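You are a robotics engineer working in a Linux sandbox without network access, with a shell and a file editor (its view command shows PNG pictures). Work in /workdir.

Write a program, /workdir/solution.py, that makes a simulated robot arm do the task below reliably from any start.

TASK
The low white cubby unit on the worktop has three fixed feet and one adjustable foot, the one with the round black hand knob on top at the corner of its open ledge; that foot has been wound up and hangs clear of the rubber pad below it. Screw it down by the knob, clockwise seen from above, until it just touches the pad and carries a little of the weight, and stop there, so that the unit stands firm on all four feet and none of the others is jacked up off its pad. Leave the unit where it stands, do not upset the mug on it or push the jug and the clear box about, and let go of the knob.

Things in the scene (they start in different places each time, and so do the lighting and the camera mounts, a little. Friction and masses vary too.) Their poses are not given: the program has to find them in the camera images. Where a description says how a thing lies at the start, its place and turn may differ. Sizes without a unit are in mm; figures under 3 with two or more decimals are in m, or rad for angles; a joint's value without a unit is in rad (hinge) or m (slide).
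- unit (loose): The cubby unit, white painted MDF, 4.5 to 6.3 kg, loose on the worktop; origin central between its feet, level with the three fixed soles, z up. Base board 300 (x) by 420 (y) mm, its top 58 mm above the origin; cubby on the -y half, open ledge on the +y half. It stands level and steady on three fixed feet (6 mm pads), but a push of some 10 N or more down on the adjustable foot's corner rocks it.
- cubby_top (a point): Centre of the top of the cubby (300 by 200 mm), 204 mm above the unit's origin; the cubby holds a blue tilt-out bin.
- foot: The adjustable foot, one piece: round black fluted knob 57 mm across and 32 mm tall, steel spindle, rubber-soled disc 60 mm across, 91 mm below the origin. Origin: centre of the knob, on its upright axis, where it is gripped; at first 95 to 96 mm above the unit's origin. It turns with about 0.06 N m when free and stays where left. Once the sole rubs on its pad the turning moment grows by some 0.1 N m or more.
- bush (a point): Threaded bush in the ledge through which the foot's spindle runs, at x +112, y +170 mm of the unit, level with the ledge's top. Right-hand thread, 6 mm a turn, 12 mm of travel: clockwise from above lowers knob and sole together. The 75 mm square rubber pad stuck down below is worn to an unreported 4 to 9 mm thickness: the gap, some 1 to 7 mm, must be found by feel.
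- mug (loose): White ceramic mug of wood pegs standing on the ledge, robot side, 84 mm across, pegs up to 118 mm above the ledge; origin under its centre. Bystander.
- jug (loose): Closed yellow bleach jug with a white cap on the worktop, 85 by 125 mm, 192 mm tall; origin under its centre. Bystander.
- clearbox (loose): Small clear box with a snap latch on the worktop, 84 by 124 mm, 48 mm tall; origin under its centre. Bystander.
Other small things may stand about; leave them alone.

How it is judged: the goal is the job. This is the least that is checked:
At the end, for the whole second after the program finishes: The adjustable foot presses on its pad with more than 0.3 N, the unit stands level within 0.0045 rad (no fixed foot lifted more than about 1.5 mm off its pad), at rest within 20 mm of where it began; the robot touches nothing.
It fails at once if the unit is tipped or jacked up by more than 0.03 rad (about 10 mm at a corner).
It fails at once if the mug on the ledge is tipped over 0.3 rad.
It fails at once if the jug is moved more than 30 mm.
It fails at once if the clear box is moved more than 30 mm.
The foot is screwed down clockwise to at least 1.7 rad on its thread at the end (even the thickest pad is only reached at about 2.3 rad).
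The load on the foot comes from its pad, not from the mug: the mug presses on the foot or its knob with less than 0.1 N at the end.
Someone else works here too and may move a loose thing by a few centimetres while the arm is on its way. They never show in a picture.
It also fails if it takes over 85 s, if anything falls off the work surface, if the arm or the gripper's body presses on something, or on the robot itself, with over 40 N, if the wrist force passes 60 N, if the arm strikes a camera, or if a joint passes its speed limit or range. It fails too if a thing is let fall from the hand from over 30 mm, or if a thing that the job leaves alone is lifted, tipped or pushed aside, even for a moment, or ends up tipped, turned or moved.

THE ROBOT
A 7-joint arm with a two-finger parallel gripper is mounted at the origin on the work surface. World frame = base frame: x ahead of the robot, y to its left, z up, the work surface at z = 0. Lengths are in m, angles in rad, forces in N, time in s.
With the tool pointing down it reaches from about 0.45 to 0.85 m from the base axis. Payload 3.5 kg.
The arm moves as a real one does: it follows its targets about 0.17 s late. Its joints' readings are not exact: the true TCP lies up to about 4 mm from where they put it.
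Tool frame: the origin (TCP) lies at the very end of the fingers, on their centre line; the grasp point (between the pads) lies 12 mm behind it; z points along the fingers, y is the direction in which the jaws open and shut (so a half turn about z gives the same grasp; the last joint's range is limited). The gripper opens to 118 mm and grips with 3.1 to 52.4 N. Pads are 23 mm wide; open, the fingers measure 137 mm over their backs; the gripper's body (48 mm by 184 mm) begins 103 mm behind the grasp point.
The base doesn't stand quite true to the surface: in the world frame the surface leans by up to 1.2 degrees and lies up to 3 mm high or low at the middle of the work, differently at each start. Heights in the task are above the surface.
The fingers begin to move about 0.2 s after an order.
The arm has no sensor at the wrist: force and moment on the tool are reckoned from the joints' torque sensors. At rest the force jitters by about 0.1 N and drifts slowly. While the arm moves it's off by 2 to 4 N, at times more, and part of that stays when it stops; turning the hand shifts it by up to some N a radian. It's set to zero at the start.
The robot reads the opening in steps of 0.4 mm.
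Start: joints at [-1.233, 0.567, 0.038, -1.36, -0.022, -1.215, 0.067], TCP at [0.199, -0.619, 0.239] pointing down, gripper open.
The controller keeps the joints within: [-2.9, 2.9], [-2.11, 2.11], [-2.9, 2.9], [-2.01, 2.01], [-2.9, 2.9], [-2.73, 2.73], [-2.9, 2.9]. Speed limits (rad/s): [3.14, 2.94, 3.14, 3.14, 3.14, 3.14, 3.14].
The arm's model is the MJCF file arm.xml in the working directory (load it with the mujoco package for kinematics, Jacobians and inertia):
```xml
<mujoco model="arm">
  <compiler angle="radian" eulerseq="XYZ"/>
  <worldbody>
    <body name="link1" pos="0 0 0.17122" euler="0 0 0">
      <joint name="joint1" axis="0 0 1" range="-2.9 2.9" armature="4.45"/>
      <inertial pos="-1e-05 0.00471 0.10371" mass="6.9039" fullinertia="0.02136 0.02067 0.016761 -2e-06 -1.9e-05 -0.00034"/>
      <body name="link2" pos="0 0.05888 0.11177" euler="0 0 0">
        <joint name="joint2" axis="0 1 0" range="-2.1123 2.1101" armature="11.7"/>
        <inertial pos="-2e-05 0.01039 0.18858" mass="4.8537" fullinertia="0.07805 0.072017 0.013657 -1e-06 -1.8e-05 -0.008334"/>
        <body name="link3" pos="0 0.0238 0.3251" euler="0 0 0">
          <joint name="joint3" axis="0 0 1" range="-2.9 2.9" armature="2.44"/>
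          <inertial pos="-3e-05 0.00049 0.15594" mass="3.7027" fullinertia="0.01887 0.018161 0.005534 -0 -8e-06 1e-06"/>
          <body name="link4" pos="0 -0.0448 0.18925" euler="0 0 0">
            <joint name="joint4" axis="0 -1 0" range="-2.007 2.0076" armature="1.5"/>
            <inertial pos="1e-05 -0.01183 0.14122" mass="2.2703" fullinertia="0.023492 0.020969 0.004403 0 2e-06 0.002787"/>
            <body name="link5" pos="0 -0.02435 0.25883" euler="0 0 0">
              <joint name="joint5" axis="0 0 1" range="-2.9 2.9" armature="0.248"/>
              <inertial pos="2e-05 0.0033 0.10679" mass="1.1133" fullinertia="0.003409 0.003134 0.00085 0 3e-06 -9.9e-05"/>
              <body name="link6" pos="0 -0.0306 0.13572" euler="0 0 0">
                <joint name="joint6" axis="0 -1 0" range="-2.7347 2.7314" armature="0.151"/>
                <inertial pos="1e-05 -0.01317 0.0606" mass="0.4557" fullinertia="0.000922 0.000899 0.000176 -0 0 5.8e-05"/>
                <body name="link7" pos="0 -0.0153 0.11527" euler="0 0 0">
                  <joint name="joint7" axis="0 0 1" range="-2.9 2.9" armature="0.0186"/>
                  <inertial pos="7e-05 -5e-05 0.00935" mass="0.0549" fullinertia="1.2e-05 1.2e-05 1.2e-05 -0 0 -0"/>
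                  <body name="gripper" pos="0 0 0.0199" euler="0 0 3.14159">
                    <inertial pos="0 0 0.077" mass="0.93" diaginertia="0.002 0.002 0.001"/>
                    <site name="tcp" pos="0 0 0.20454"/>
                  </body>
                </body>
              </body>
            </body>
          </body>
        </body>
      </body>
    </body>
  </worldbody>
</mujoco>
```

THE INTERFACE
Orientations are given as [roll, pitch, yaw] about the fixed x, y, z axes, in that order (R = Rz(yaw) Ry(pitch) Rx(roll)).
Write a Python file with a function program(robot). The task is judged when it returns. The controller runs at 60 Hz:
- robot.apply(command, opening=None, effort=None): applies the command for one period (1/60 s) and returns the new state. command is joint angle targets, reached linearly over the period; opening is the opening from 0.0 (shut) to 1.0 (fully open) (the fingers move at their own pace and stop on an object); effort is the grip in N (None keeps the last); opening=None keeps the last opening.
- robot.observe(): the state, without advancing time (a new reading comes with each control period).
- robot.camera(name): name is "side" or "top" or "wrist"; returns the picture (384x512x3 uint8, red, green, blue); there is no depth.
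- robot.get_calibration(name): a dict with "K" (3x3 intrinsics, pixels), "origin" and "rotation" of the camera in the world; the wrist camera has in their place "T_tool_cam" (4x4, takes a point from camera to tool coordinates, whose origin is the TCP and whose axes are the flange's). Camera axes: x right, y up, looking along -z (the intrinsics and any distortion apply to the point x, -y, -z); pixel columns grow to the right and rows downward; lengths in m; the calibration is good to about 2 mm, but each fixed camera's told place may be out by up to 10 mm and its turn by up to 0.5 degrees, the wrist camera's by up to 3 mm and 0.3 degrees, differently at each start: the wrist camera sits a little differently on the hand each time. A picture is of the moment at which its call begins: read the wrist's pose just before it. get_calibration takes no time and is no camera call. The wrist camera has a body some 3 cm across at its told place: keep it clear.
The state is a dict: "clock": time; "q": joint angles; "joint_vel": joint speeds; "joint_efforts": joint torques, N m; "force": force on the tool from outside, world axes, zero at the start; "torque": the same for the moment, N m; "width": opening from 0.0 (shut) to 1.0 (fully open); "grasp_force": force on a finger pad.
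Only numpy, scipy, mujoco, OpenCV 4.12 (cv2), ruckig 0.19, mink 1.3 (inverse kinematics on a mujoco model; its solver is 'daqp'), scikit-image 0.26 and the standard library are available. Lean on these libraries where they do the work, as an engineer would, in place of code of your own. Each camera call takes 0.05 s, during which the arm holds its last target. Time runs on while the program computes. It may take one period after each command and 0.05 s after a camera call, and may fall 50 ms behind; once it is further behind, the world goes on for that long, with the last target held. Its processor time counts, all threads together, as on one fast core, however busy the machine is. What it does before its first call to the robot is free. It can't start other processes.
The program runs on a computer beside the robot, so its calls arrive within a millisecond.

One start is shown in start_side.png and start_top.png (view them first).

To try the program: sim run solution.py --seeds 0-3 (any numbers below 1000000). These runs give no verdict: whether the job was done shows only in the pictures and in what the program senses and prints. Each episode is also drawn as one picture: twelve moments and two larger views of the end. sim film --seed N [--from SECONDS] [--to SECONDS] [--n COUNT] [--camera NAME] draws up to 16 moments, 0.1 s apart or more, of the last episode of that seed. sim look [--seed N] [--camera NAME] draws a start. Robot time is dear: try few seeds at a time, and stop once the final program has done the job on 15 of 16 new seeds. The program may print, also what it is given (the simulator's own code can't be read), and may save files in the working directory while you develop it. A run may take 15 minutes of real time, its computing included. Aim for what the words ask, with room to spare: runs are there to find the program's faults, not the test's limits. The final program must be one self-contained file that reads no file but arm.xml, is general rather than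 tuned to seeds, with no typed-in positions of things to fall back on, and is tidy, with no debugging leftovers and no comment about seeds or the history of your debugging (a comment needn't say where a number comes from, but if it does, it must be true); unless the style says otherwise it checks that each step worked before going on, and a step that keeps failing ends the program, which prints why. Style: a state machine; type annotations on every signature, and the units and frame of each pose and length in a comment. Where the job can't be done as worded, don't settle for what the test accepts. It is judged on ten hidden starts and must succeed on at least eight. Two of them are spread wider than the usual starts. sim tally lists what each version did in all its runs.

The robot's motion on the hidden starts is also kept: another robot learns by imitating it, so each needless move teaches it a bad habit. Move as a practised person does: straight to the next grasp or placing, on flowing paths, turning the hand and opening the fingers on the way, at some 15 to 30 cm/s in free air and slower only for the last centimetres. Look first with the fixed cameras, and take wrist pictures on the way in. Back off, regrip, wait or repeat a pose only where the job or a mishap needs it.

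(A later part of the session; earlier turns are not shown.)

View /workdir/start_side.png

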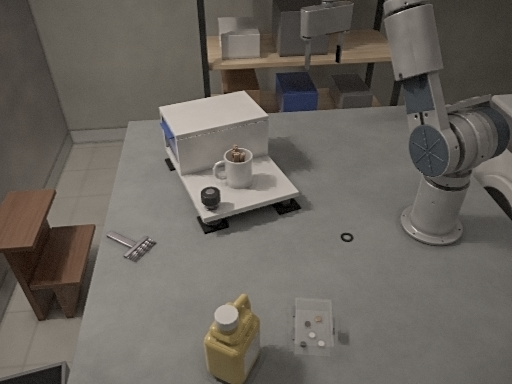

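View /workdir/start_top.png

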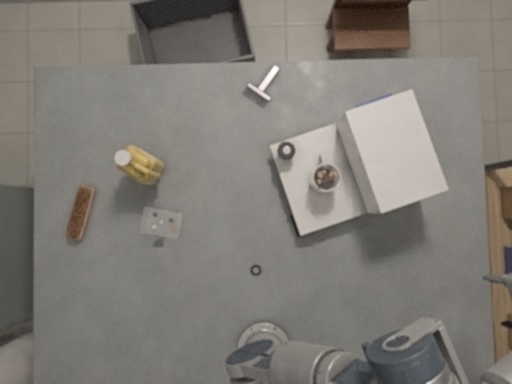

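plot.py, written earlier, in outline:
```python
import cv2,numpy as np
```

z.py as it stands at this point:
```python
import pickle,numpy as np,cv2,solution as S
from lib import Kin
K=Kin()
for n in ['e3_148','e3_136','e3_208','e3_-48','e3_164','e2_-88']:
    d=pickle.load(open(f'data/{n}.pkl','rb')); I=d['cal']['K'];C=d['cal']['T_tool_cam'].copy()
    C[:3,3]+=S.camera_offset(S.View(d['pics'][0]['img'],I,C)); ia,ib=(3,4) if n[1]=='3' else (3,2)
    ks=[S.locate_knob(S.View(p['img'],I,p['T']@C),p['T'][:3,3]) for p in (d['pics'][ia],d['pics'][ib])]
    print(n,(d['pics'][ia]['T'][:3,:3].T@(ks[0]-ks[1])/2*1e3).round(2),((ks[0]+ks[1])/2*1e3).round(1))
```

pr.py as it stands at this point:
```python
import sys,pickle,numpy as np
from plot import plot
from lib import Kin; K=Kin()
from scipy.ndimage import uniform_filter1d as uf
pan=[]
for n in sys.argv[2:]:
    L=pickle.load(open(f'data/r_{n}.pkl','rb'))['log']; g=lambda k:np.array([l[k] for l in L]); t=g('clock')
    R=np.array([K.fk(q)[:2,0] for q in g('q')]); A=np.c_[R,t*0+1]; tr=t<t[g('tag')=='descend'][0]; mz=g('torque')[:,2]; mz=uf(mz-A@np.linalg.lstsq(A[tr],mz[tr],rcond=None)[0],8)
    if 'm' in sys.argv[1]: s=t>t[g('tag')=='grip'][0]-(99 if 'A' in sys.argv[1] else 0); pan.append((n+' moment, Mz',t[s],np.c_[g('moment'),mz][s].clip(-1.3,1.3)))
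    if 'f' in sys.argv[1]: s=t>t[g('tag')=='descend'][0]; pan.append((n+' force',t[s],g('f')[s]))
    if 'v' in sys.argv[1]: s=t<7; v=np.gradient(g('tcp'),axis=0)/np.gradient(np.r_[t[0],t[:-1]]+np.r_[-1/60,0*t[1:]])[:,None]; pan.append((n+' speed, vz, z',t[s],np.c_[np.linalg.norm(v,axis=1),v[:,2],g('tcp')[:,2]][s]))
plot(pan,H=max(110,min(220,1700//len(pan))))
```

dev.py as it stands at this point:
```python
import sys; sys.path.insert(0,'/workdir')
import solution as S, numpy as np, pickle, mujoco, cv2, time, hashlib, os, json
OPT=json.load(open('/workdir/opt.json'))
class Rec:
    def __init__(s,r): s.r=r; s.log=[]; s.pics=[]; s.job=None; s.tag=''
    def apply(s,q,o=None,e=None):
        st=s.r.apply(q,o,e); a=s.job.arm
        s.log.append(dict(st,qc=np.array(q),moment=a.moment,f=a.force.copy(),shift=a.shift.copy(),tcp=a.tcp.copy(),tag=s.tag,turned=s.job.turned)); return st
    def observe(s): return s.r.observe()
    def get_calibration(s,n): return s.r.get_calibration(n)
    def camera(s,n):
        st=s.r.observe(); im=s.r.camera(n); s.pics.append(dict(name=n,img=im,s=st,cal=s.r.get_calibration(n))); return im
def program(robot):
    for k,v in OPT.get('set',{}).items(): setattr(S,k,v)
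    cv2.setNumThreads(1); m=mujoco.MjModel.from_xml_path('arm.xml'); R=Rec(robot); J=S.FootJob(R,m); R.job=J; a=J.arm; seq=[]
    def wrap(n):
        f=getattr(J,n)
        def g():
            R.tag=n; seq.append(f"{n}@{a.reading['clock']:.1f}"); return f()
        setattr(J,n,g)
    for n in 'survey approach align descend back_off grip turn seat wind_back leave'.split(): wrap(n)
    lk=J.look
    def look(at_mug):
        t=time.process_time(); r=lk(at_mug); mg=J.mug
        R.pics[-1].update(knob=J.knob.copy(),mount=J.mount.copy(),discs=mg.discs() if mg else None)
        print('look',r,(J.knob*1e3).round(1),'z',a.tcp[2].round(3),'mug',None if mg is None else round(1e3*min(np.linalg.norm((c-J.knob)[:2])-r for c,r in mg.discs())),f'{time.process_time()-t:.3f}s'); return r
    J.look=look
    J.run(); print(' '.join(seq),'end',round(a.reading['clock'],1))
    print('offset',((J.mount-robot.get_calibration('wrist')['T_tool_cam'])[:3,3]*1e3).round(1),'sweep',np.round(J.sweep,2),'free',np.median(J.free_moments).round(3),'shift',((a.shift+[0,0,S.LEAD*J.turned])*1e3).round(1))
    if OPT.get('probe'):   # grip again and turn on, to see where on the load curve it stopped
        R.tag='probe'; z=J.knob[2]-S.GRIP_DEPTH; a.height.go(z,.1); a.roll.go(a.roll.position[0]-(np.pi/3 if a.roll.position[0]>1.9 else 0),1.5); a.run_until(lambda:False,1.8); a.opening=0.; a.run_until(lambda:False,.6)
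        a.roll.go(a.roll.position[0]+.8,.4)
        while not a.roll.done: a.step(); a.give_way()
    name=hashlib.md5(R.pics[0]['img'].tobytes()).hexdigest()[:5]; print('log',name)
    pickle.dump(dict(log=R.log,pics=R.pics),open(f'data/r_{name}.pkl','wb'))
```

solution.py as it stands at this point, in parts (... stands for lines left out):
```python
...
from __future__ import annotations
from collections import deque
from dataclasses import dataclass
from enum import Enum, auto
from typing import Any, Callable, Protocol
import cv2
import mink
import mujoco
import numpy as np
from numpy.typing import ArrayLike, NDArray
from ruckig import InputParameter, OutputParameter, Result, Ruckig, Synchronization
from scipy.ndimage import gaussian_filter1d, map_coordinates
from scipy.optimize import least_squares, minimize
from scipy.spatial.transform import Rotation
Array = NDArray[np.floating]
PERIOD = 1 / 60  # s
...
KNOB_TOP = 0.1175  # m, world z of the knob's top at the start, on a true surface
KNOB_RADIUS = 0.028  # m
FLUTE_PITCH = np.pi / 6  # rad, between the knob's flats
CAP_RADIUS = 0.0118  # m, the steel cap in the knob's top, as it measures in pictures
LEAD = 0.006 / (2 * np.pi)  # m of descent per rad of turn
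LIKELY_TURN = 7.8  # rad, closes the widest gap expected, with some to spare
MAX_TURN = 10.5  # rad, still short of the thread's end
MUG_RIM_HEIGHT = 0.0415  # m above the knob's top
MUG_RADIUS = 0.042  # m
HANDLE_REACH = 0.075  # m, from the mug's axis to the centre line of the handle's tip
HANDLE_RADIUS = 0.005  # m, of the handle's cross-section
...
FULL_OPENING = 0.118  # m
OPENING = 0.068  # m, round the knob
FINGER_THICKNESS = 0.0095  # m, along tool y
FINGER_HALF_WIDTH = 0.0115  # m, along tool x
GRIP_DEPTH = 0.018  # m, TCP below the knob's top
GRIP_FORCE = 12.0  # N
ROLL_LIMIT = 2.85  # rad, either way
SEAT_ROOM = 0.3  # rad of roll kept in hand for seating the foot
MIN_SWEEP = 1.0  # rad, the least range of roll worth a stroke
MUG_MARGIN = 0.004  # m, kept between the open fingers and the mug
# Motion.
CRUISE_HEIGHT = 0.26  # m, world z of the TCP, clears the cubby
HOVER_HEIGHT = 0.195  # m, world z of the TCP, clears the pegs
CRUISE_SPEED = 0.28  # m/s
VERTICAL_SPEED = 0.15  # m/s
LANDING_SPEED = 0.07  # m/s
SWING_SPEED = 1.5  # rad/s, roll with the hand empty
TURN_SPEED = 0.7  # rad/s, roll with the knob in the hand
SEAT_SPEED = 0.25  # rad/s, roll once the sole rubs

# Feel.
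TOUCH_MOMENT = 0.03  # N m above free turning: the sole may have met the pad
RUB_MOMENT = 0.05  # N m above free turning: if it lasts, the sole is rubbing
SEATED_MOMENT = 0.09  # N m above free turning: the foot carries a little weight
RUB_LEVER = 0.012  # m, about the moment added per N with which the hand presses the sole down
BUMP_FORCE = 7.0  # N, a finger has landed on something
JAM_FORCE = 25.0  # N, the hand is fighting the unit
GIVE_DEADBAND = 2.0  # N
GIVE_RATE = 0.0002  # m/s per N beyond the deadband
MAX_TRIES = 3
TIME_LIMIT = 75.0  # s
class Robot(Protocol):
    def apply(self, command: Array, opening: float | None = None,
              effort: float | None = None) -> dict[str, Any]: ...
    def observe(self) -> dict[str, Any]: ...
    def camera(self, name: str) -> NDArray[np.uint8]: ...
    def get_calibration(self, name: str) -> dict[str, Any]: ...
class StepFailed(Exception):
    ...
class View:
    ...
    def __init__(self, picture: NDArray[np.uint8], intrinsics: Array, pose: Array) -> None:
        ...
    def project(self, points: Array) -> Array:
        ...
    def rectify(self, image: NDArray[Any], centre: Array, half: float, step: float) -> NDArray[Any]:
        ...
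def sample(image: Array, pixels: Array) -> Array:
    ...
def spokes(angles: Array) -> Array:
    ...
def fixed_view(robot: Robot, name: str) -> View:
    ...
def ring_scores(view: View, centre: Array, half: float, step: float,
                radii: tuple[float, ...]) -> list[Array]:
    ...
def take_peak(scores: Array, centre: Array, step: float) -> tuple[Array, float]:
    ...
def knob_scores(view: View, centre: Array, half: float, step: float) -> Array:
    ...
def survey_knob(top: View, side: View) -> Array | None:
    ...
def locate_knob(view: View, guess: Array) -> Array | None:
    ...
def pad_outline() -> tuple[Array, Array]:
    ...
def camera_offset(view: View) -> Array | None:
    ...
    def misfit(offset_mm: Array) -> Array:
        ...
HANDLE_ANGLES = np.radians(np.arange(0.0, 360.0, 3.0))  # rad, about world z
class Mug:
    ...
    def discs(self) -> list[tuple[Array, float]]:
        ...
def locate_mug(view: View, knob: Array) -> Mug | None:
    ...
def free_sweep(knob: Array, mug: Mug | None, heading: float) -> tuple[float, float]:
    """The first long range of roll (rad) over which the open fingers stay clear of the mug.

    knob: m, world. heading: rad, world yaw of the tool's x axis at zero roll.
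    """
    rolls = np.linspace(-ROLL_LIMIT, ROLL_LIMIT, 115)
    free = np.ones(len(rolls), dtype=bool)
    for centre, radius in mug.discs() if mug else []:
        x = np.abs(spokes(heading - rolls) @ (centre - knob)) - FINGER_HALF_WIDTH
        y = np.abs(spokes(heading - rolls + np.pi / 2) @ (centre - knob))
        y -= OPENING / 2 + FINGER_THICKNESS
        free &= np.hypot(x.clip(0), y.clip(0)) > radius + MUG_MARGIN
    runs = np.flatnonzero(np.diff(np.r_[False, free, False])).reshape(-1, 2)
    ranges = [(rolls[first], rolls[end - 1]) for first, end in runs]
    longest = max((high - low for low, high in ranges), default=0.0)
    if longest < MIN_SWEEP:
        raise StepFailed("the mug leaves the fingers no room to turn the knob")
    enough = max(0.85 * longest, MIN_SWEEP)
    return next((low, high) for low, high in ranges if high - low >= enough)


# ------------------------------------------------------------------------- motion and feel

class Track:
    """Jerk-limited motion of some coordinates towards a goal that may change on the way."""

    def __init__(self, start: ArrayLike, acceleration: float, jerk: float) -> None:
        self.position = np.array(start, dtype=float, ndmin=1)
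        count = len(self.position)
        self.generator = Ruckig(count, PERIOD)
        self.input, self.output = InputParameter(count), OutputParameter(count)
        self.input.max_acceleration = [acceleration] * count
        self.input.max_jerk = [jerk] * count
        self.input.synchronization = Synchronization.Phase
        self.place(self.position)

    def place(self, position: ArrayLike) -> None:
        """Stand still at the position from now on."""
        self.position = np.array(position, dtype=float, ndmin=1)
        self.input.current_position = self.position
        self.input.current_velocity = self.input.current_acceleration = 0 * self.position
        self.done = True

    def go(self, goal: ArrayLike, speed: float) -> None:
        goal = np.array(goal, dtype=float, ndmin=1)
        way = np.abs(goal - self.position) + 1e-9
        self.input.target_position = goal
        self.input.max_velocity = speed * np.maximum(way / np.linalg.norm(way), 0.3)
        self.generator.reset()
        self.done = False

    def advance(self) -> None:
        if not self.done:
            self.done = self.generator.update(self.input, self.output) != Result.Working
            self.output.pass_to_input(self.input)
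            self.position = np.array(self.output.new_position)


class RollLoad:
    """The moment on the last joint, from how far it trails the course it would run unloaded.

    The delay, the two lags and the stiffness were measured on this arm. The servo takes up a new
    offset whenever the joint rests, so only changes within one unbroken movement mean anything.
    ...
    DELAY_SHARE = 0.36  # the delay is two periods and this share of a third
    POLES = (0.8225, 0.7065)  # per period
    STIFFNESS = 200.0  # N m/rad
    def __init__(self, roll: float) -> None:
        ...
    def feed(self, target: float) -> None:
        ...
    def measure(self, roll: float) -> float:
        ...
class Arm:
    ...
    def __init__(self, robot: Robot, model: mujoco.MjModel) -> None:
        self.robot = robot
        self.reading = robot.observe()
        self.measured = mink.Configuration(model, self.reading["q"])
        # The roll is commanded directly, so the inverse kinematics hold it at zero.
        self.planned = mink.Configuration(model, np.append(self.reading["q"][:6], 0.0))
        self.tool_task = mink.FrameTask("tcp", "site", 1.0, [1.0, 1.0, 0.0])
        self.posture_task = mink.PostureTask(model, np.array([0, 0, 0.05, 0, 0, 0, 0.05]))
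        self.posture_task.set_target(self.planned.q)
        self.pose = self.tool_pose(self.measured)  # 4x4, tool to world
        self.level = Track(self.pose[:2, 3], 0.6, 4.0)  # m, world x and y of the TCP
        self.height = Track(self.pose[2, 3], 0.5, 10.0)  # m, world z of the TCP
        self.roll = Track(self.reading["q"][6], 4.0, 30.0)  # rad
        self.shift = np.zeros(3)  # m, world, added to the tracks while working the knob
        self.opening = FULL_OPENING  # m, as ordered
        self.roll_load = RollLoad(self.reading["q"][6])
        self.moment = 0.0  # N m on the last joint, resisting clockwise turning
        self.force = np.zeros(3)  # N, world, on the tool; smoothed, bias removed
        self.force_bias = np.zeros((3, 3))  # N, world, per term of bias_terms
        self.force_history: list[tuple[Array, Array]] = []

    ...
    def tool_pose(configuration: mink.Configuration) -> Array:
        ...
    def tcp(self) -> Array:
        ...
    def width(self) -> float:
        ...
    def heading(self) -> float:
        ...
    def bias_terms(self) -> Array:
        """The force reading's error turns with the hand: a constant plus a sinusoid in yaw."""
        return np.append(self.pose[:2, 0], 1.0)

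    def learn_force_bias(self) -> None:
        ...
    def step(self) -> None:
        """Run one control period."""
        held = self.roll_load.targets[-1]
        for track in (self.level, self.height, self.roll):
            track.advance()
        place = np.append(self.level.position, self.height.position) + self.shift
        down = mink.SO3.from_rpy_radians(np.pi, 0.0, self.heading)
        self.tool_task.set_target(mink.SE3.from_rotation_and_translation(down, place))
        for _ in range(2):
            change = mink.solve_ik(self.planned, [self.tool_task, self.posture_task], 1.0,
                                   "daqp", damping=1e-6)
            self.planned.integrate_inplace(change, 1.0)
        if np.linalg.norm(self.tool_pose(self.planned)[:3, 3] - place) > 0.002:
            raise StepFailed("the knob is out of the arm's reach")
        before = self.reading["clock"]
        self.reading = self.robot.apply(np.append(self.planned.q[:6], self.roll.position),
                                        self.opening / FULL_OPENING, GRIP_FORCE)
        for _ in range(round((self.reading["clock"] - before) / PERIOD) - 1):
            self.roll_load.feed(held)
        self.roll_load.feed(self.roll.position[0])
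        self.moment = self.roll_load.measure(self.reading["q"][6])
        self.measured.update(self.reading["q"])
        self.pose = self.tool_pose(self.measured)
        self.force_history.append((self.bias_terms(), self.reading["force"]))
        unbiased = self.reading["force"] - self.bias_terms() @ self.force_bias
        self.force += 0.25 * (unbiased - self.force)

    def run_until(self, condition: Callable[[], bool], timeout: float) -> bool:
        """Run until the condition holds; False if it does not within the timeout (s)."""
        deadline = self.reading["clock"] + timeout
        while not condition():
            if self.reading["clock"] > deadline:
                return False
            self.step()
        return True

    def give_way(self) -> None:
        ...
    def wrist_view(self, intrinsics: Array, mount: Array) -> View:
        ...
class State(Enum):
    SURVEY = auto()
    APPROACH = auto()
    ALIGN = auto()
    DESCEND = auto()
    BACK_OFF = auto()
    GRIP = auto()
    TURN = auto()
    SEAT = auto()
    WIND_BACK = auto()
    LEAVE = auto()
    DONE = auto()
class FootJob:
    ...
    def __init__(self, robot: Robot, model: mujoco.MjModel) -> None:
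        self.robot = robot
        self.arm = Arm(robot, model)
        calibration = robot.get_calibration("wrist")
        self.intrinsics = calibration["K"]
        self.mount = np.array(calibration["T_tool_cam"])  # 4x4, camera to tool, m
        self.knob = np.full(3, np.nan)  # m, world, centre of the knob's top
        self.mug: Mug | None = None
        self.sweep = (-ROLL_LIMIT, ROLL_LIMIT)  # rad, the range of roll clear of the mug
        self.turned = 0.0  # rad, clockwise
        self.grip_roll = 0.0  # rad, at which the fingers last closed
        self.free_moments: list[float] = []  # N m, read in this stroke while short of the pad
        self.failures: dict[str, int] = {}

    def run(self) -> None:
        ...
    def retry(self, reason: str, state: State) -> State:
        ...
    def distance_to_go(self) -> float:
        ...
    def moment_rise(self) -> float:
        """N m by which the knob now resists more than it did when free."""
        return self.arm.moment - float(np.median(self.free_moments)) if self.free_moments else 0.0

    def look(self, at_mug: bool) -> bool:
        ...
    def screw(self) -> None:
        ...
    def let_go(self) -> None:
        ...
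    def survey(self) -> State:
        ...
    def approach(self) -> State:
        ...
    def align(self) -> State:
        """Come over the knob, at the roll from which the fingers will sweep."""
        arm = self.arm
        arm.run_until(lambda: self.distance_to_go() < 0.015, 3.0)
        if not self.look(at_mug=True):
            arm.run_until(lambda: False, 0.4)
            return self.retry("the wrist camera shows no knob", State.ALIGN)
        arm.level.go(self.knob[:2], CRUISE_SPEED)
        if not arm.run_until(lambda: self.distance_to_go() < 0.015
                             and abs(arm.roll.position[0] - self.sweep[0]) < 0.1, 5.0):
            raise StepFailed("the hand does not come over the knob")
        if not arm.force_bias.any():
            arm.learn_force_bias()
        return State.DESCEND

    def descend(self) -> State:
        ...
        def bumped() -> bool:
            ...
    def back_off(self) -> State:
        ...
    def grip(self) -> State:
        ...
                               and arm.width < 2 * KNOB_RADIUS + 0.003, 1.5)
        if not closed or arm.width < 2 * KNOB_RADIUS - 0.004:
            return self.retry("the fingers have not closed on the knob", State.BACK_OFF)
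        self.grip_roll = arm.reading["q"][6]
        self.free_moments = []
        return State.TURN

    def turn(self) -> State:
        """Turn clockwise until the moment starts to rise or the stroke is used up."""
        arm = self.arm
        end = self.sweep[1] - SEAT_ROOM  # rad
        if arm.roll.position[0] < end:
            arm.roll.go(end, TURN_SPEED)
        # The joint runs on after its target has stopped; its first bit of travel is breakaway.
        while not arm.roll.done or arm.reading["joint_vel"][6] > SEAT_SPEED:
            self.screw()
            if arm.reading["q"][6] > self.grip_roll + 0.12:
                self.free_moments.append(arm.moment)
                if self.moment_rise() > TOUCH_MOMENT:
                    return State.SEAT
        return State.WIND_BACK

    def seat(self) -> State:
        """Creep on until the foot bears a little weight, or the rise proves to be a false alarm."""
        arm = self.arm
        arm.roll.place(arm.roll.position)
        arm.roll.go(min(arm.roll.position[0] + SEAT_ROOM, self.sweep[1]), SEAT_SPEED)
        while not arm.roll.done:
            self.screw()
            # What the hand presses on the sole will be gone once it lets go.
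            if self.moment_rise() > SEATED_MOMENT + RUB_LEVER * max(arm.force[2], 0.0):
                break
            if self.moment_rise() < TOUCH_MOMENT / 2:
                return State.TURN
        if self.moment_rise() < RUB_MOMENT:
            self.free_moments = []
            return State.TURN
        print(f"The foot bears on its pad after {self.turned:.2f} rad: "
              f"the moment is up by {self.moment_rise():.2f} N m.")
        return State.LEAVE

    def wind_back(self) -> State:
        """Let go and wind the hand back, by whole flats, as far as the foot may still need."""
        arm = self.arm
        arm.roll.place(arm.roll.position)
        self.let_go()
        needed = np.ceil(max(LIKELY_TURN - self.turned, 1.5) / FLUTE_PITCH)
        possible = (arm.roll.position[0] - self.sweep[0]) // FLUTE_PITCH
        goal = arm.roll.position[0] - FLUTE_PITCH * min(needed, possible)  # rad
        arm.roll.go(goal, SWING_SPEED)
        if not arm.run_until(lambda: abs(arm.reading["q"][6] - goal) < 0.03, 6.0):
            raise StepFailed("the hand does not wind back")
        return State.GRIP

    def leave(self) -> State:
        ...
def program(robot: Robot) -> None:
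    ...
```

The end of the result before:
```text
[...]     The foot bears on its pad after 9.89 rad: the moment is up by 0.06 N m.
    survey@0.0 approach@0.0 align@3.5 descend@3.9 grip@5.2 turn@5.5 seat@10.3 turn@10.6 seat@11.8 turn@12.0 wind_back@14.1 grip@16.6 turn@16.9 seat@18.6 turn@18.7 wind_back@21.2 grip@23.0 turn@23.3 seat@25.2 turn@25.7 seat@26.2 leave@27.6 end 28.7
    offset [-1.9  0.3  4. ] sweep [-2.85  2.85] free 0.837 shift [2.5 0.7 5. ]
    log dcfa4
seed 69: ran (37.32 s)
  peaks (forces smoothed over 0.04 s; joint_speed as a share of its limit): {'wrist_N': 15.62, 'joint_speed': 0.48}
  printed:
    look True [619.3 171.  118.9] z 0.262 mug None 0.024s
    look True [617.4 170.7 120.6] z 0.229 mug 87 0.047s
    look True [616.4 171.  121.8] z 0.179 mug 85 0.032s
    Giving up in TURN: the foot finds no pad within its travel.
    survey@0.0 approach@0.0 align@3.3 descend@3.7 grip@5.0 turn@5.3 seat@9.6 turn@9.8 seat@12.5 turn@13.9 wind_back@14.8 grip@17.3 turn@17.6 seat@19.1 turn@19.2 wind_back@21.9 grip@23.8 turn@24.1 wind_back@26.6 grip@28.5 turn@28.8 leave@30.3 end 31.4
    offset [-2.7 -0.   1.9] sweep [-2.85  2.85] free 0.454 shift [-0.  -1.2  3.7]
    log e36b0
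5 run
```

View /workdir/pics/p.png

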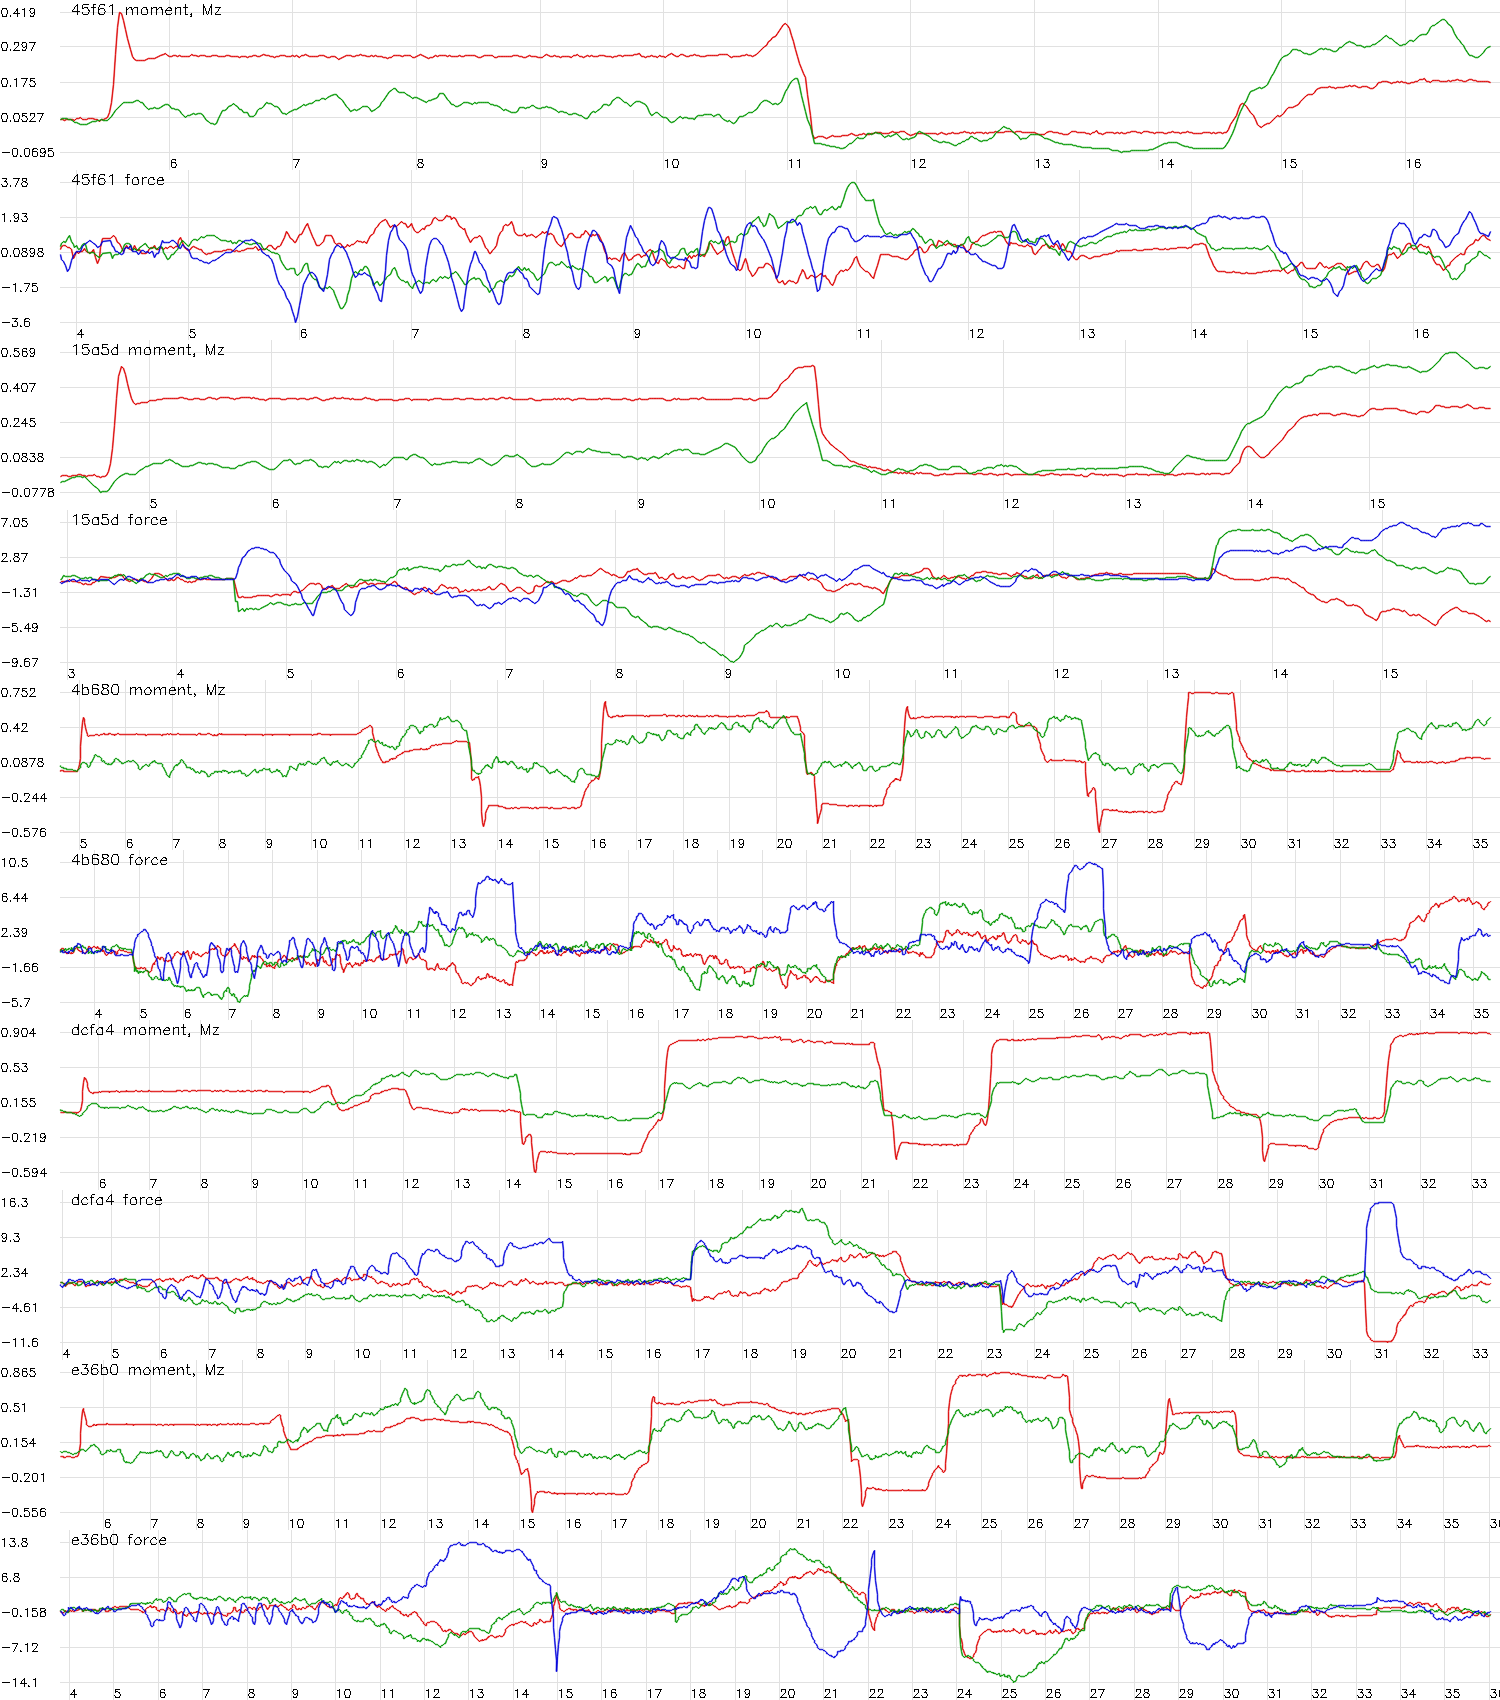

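```bash
cd /workdir; cat > z.py <<'E'
import pickle,numpy as np
from plot import plot
pan=[]
for n,tag in [('4b680','seat'),('e36b0','seat'),('4b680','wind_back'),('45f61','turn'),('e36b0','turn'),('15a5d','turn')]:
    L=pickle.load(open(f'data/r_{n}.pkl','rb'))['log']; g=lambda k:np.array([l[k] for l in L]); i=np.flatnonzero(g('tag')==tag)[0]
    e=g('qc')[:,6]-g('q')[:,6]; m=np.r_[g('moment')[1:],0]; r=range(i-(20 if tag=='wind_back' else 0),i+(46 if tag=='turn' else 22),2)
    print(n,tag); 
    for nm,a in(('err',e),('vel',g('joint_vel')[:,6]),('mom',m),('dq',g('q')[:,6]-g('q')[i,6])): print('  ',nm,' '.join(f'{a[j]:.3f}'.replace('0.','.') for j in r))
E
python z.py
```

```text
4b680 seat
   err .100 .078 .060 .049 .044 .042 .041 .040 .040 .041 .045
   vel .699 .656 .536 .430 .335 .291 .273 .260 .255 .254 .257
   mom .392 .401 .406 .417 .429 .435 .401 .328 .267 .217 .173
   dq .000 .023 .043 .059 .071 .081 .091 .100 .108 .117 .125
e36b0 seat
   err .100 .078 .060 .049 .044 .042 .041 .040 .040 .041 .044
   vel .699 .654 .534 .419 .337 .289 .273 .260 .256 .256 .258
   mom .370 .383 .390 .412 .425 .430 .399 .325 .273 .212 .165
   dq .000 .023 .043 .059 .071 .081 .091 .099 .108 .117 .125
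4b680 wind_back
   err .111 .110 .107 .100 .091 .078 .064 .050 .037 .027 .020 .014 .010 .007 .005 .004 .002 .001 .000 .000 -.001
   vel .701 .700 .695 .679 .647 .595 .523 .439 .350 .266 .195 .140 .099 .068 .047 .033 .091 .012 .009 .006 .001
   mom .266 .264 .267 .266 .267 .275 .281 .287 .280 .284 .284 .283 .282 .281 .276 .273 .175 -.068 -.082 -.073 -.058
   dq -.178 -.155 -.132 -.109 -.086 -.066 -.047 -.031 -.018 -.008 .000 .006 .009 .012 .014 .015 .018 .019 .019 .019 .019
45f61 turn
   err .000 .001 .003 .008 .017 .029 .043 .057 .070 .081 .090 .096 .101 .104 .106 .108 .109 .109 .110 .110 .111 .111 .111
   vel -.001 .001 .000 -.000 .001 .081 .157 .237 .321 .401 .478 .541 .588 .622 .647 .664 .675 .685 .690 .693 .696 .697 .699
   mom .043 .043 .049 .068 .167 .365 .413 .358 .290 .254 .251 .250 .253 .257 .258 .265 .271 .268 .265 .269 .266 .265 .264
   dq .000 -.000 -.000 .000 -.000 .001 .005 .011 .021 .033 .047 .064 .083 .103 .124 .146 .168 .191 .214 .237 .260 .283 .307
e36b0 turn
   err .000 .001 .003 .008 .017 .030 .043 .057 .070 .082 .090 .097 .101 .104 .106 .108 .109 .110 .110 .111 .111 .111 .111
   vel -.000 -.001 -.001 .000 .001 .072 .158 .237 .322 .402 .479 .541 .587 .622 .645 .664 .676 .684 .690 .693 .695 .697 .698
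   mom -.003 .007 .006 .032 .135 .370 .499 .442 .360 .318 .316 .316 .320 .330 .325 .326 .329 .331 .333 .336 .332 .336 .339
   dq .000 -.000 .000 -.000 -.000 .000 .004 .011 .020 .032 .047 .064 .083 .103 .124 .146 .168 .191 .213 .236 .260 .283 .306
15a5d turn
   err -.000 .001 .003 .008 .017 .030 .043 .057 .070 .082 .090 .097 .101 .104 .107 .108 .109 .110 .110 .111 .111 .111 .111
   vel .001 -.000 .000 -.000 -.000 .073 .154 .238 .323 .402 .480 .540 .588 .621 .646 .663 .674 .683 .689 .693 .696 .697 .698
   mom -.007 -.010 -.006 .017 .122 .355 .502 .466 .386 .335 .329 .336 .335 .343 .344 .348 .352 .353 .353 .356 .356 .359 .355
   dq .000 -.000 -.000 -.000 -.000 .000 .004 .011 .020 .032 .047 .064 .082 .103 .124 .146 .168 .190 .213 .236 .259 .283 .306
```

```bash
cd /workdir; python - <<'E'
s=open('solution.py').read()
def rep(a,b):
    global s
    assert s.count(a)==1,a
    s=s.replace(a,b)
def between(a,b,new):
    global s
    i=s.index(a); j=s.index(b,i); s=s[:i]+new+s[j:]
rep("SEAT_SPEED = 0.25  # rad/s, roll once the sole rubs\n","")
rep("TURN_SPEED = 0.7  # rad/s, roll with the knob in the hand","TURN_SPEED = 0.7  # rad/s, roll with the knob in the hand; the joint runs on 0.11 rad at a stop")
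between("RUB_MOMENT =","RUB_LEVER","SEATED_MOMENT = 0.05  # N m above free turning: stop, the joint's run-on loads the foot a little\n")
rep("""offset whenever the joint rests, so only changes within one unbroken movement mean anything.""","""offset whenever the joint rests or creeps, so only changes within one steady turn count.""")
rep("""        self.force_bias = np.zeros((3, 3))  # N, world, per term of bias_terms
        self.force_history: list[tuple[Array, Array]] = []
""","""        self.sensed_moment = 0.0  # N m about world z by the torque sensors, bias removed
        self.sensed_noise = 0.0  # N m, its standard deviation in free air
        self.bias = np.zeros((3, 4))  # of force (N, world) and moment (N m), per bias term
        self.sensed_history: list[tuple[Array, Array]] = []
""")
between('        """The force reading\'s error',"    def step",'''        """The torque sensors' error turns with the hand: a constant plus a sinusoid in yaw."""
        return np.append(self.pose[:2, 0], 1.0)

    def learn_bias(self) -> None:
        """Fit that error to the readings so far, which must all be from free air."""
        terms, sensed = map(np.array, zip(*self.sensed_history))
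        self.bias = np.linalg.lstsq(terms, sensed, rcond=0.02)[0]
        self.sensed_noise = float(np.std(sensed[:, 3] - terms @ self.bias[:, 3]))
        self.force = np.zeros(3)

''')
between("        self.force_history.append","    def run_until",'''        sensed = np.append(self.reading["force"], self.reading["torque"][2])
        self.sensed_history.append((self.bias_terms(), sensed))
        unbiased = sensed - self.bias_terms() @ self.bias
        self.force += 0.25 * (unbiased[:3] - self.force)
        self.sensed_moment = unbiased[3]

''')
rep("""arm.force_bias.any():
            arm.learn_force_bias()""","""arm.bias.any():
            arm.learn_bias()""")
rep("""        self.failures: dict""","""        self.sensed_moments: list[float] = []  # N m, by the torque sensors, in all strokes
        self.failures: dict""")
between("        return self.arm.moment - float","    def look",'''        if not self.free_moments:
            return 0.0
        return self.arm.moment - float(np.quantile(self.free_moments, 0.25))

    def plainly_loaded(self) -> bool:
        """Backstop: even the noisy torque sensors show far more moment than at the start."""
        if len(self.sensed_moments) < 100:
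            return False
        rise = np.mean(self.sensed_moments[-40:]) - np.mean(self.sensed_moments[:60])
        return bool(rise > 0.15 + 1.5 * self.arm.sensed_noise)

''')
between("    def turn(","    def wind_back",'''    def turn(self) -> State:
        """Turn steadily clockwise until the moment starts to rise or the stroke is used up."""
        arm = self.arm
        arm.roll.go(self.sweep[1], TURN_SPEED)
        while arm.roll.position[0] < self.sweep[1] - SEAT_ROOM:
            self.screw()
            if arm.reading["q"][6] < self.grip_roll + 0.1:
                continue  # the joint is still breaking away
            if self.moment_rise() < -TOUCH_MOMENT:
                self.free_moments = []  # the servo has taken up a new offset
            self.free_moments.append(arm.moment)
            self.sensed_moments.append(arm.sensed_moment)
            if self.moment_rise() > TOUCH_MOMENT:
                return State.SEAT
            if self.plainly_loaded():
                print(f"The first touch was not felt, but after {self.turned:.2f} rad the foot "
                      "is loaded: it may be a little too far down.")
                return State.LEAVE
        return State.WIND_BACK

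    def seat(self) -> State:
        """Turn on until the foot bears a little weight, or the rise proves a false alarm."""
        arm = self.arm
        end = min(arm.roll.position[0] + 0.2, self.sweep[1] - 0.05)  # rad
        while arm.roll.position[0] < end:
            self.screw()
            # What the hand presses on the sole will be gone once it lets go.
            if self.moment_rise() > SEATED_MOMENT + RUB_LEVER * max(arm.force[2], 0.0):
                break
        if self.moment_rise() < SEATED_MOMENT:
            self.free_moments = []
            return State.TURN
        print(f"The foot bears on its pad after {self.turned:.2f} rad: "
              f"the moment is up by {self.moment_rise():.2f} N m.")
        return State.LEAVE

''')
open('solution.py','w').write(s)
s=open('dev.py').read()
s=s.replace("    if OPT.get('probe')","""    sm=np.array(J.sensed_moments); L=[l for l in R.log if l['tag'] in('turn','seat')]
    if len(sm)>100: print('backstop stat',round(max(sm[i-40:i].mean() for i in range(100,len(sm)+1))-sm[:60].mean(),2),'thr',round(.15+1.5*a.sensed_noise,2),end=' ')
    if L: print('Fmax',np.abs([l['f'] for l in L]).max(0).round(1),'Fz+',round(max(l['f'][2] for l in L),1),'Fend',L[-1]['f'].round(1))
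    if OPT.get('probe')""").replace("+.8,.4)","+.9,.7)")
open('dev.py','w').write(s)
E
echo '{"probe":1}' > opt.json; sim run dev.py --seeds 85,41,69,5,0,1 | tee out.txt | grep -v -e drawn -e printed -e 'None 0';  python pr.py mf $(grep ' log ' out.txt | awk '{print $2}')
```

View /workdir/pics/p.png

```text
seed 85: ran (17.53 s)
  peaks (forces smoothed over 0.04 s; joint_speed as a share of its limit): {'wrist_N': 9.36, 'joint_speed': 0.48}
    look True [683.2 -41.3 117.5] z 0.239 mug 53 0.041s
    look True [682.3 -42.3 115.4] z 0.177 mug 53 0.042s
    The foot bears on its pad after 4.28 rad: the moment is up by 0.06 N m.
    survey@0.0 approach@0.0 align@2.8 descend@3.1 grip@4.5 turn@4.8 seat@11.1 leave@11.1 end 12.2
    offset [ 1.4  0.3 -0.1] sweep [-2.85  2.85] free 0.349 shift [-0. -1. -0.]
    backstop stat -0.01 thr 0.24 Fmax [2.3 5.7 3.5] Fz+ 2.7 Fend [-0.6  2.5  0.5]
    log 4b680
seed 41: ran (16.93 s)
  peaks (forces smoothed over 0.04 s; joint_speed as a share of its limit): {'wrist_N': 9.7, 'joint_speed': 0.48}
    look True [659.  203.7 118.8] z 0.231 mug 64 0.039s
    look True [658.4 204.1 119. ] z 0.177 mug 64 0.032s
    The foot bears on its pad after 3.40 rad: the moment is up by 0.07 N m.
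    survey@0.0 approach@0.0 align@3.5 descend@3.9 grip@5.2 turn@5.5 seat@10.3 leave@10.5 end 11.6
    offset [-1.9  0.3  4. ] sweep [-2.85  2.85] free 0.27 shift [ 0.  -1.2  0. ]
    backstop stat -0.01 thr 0.19 Fmax [1.8 5.8 3.6] Fz+ 3.6 Fend [ 0.5 -2.4  2.2]
    log dcfa4
seed 69: ran (16.1 s)
  peaks (forces smoothed over 0.04 s; joint_speed as a share of its limit): {'wrist_N': 5.05, 'joint_speed': 0.48}
    look True [617.4 170.7 120.6] z 0.229 mug 87 0.029s
    look True [616.4 171.  121.8] z 0.179 mug 85 0.026s
    The foot bears on its pad after 2.96 rad: the moment is up by 0.08 N m.
    survey@0.0 approach@0.0 align@3.3 descend@3.7 grip@5.0 turn@5.3 seat@9.6 leave@9.7 end 10.8
    offset [-2.7 -0.   1.9] sweep [-2.85  2.85] free 0.332 shift [ 0.   0.3 -0.1]
    backstop stat 0.01 thr 0.24 Fmax [1.8 3.5 3.3] Fz+ 2.0 Fend [1.8 1.9 2. ]
    log e36b0
seed 5: ran (14.15 s)
  peaks (forces smoothed over 0.04 s; joint_speed as a share of its limit): {'wrist_N': 4.42, 'joint_speed': 0.48}
    look True [654.1 140.4 120. ] z 0.234 mug 66 0.030s
    look True [653.6 140.7 120.2] z 0.178 mug 66 0.028s
    The foot bears on its pad after 1.62 rad: the moment is up by 0.06 N m.
    survey@0.0 approach@0.0 align@3.3 descend@3.6 grip@5.0 turn@5.3 seat@7.7 leave@7.8 end 8.8
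    offset [-2.4 -0.4  0.5] sweep [-2.85  2.85] free 0.333 shift [ 0.  -0.  -0.1]
    backstop stat -0.1 thr 0.31 Fmax [2.  2.1 3.4] Fz+ 1.3 Fend [ 0.5 -0.4 -0.6]
    log 0ecc3
seed 0: ran (13.6 s)
  peaks (forces smoothed over 0.04 s; joint_speed as a share of its limit): {'wrist_N': 4.36, 'joint_speed': 0.48}
    look True [ 634.5 -128.4  119.9] z 0.237 mug 83 0.043s
    look True [ 634.1 -127.6  120.6] z 0.178 mug 82 0.032s
    The foot bears on its pad after 1.81 rad: the moment is up by 0.07 N m.
    survey@0.0 approach@0.0 align@2.5 descend@2.8 grip@4.2 turn@4.5 seat@7.1 leave@7.2 end 8.3
    offset [ 1.1 -0.5  3.1] sweep [-2.85  2.85] free 0.361 shift [ 0.  0. -0.]
    backstop stat -0.01 thr 0.19 Fmax [2.1 1.8 3.8] Fz+ 1.6 Fend [0.7 0.3 1.5]
    log 7b48d
seed 1: ran (24.2 s)
  peaks (forces smoothed over 0.04 s; joint_speed as a share of its limit): {'wrist_N': 22.6, 'joint_speed': 0.48}
    The foot bears on its pad after 6.29 rad: the moment is up by 0.05 N m.
    survey@0.0 approach@0.0 align@3.5 descend@4.0 grip@5.3 turn@5.6 wind_back@13.5 grip@16.1 turn@16.4 seat@17.8 leave@17.8 end 18.9
    offset [0.7 2.4 2.6] sweep [-2.85  2.85] free 0.355 shift [ 0.1  0.6 -0.4]
    backstop stat 0.13 thr 0.22 Fmax [3.1 4.4 8.1] Fz+ 3.0 Fend [ 1.9 -2.1 -2.4]
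    log ba3a8
6 run
```

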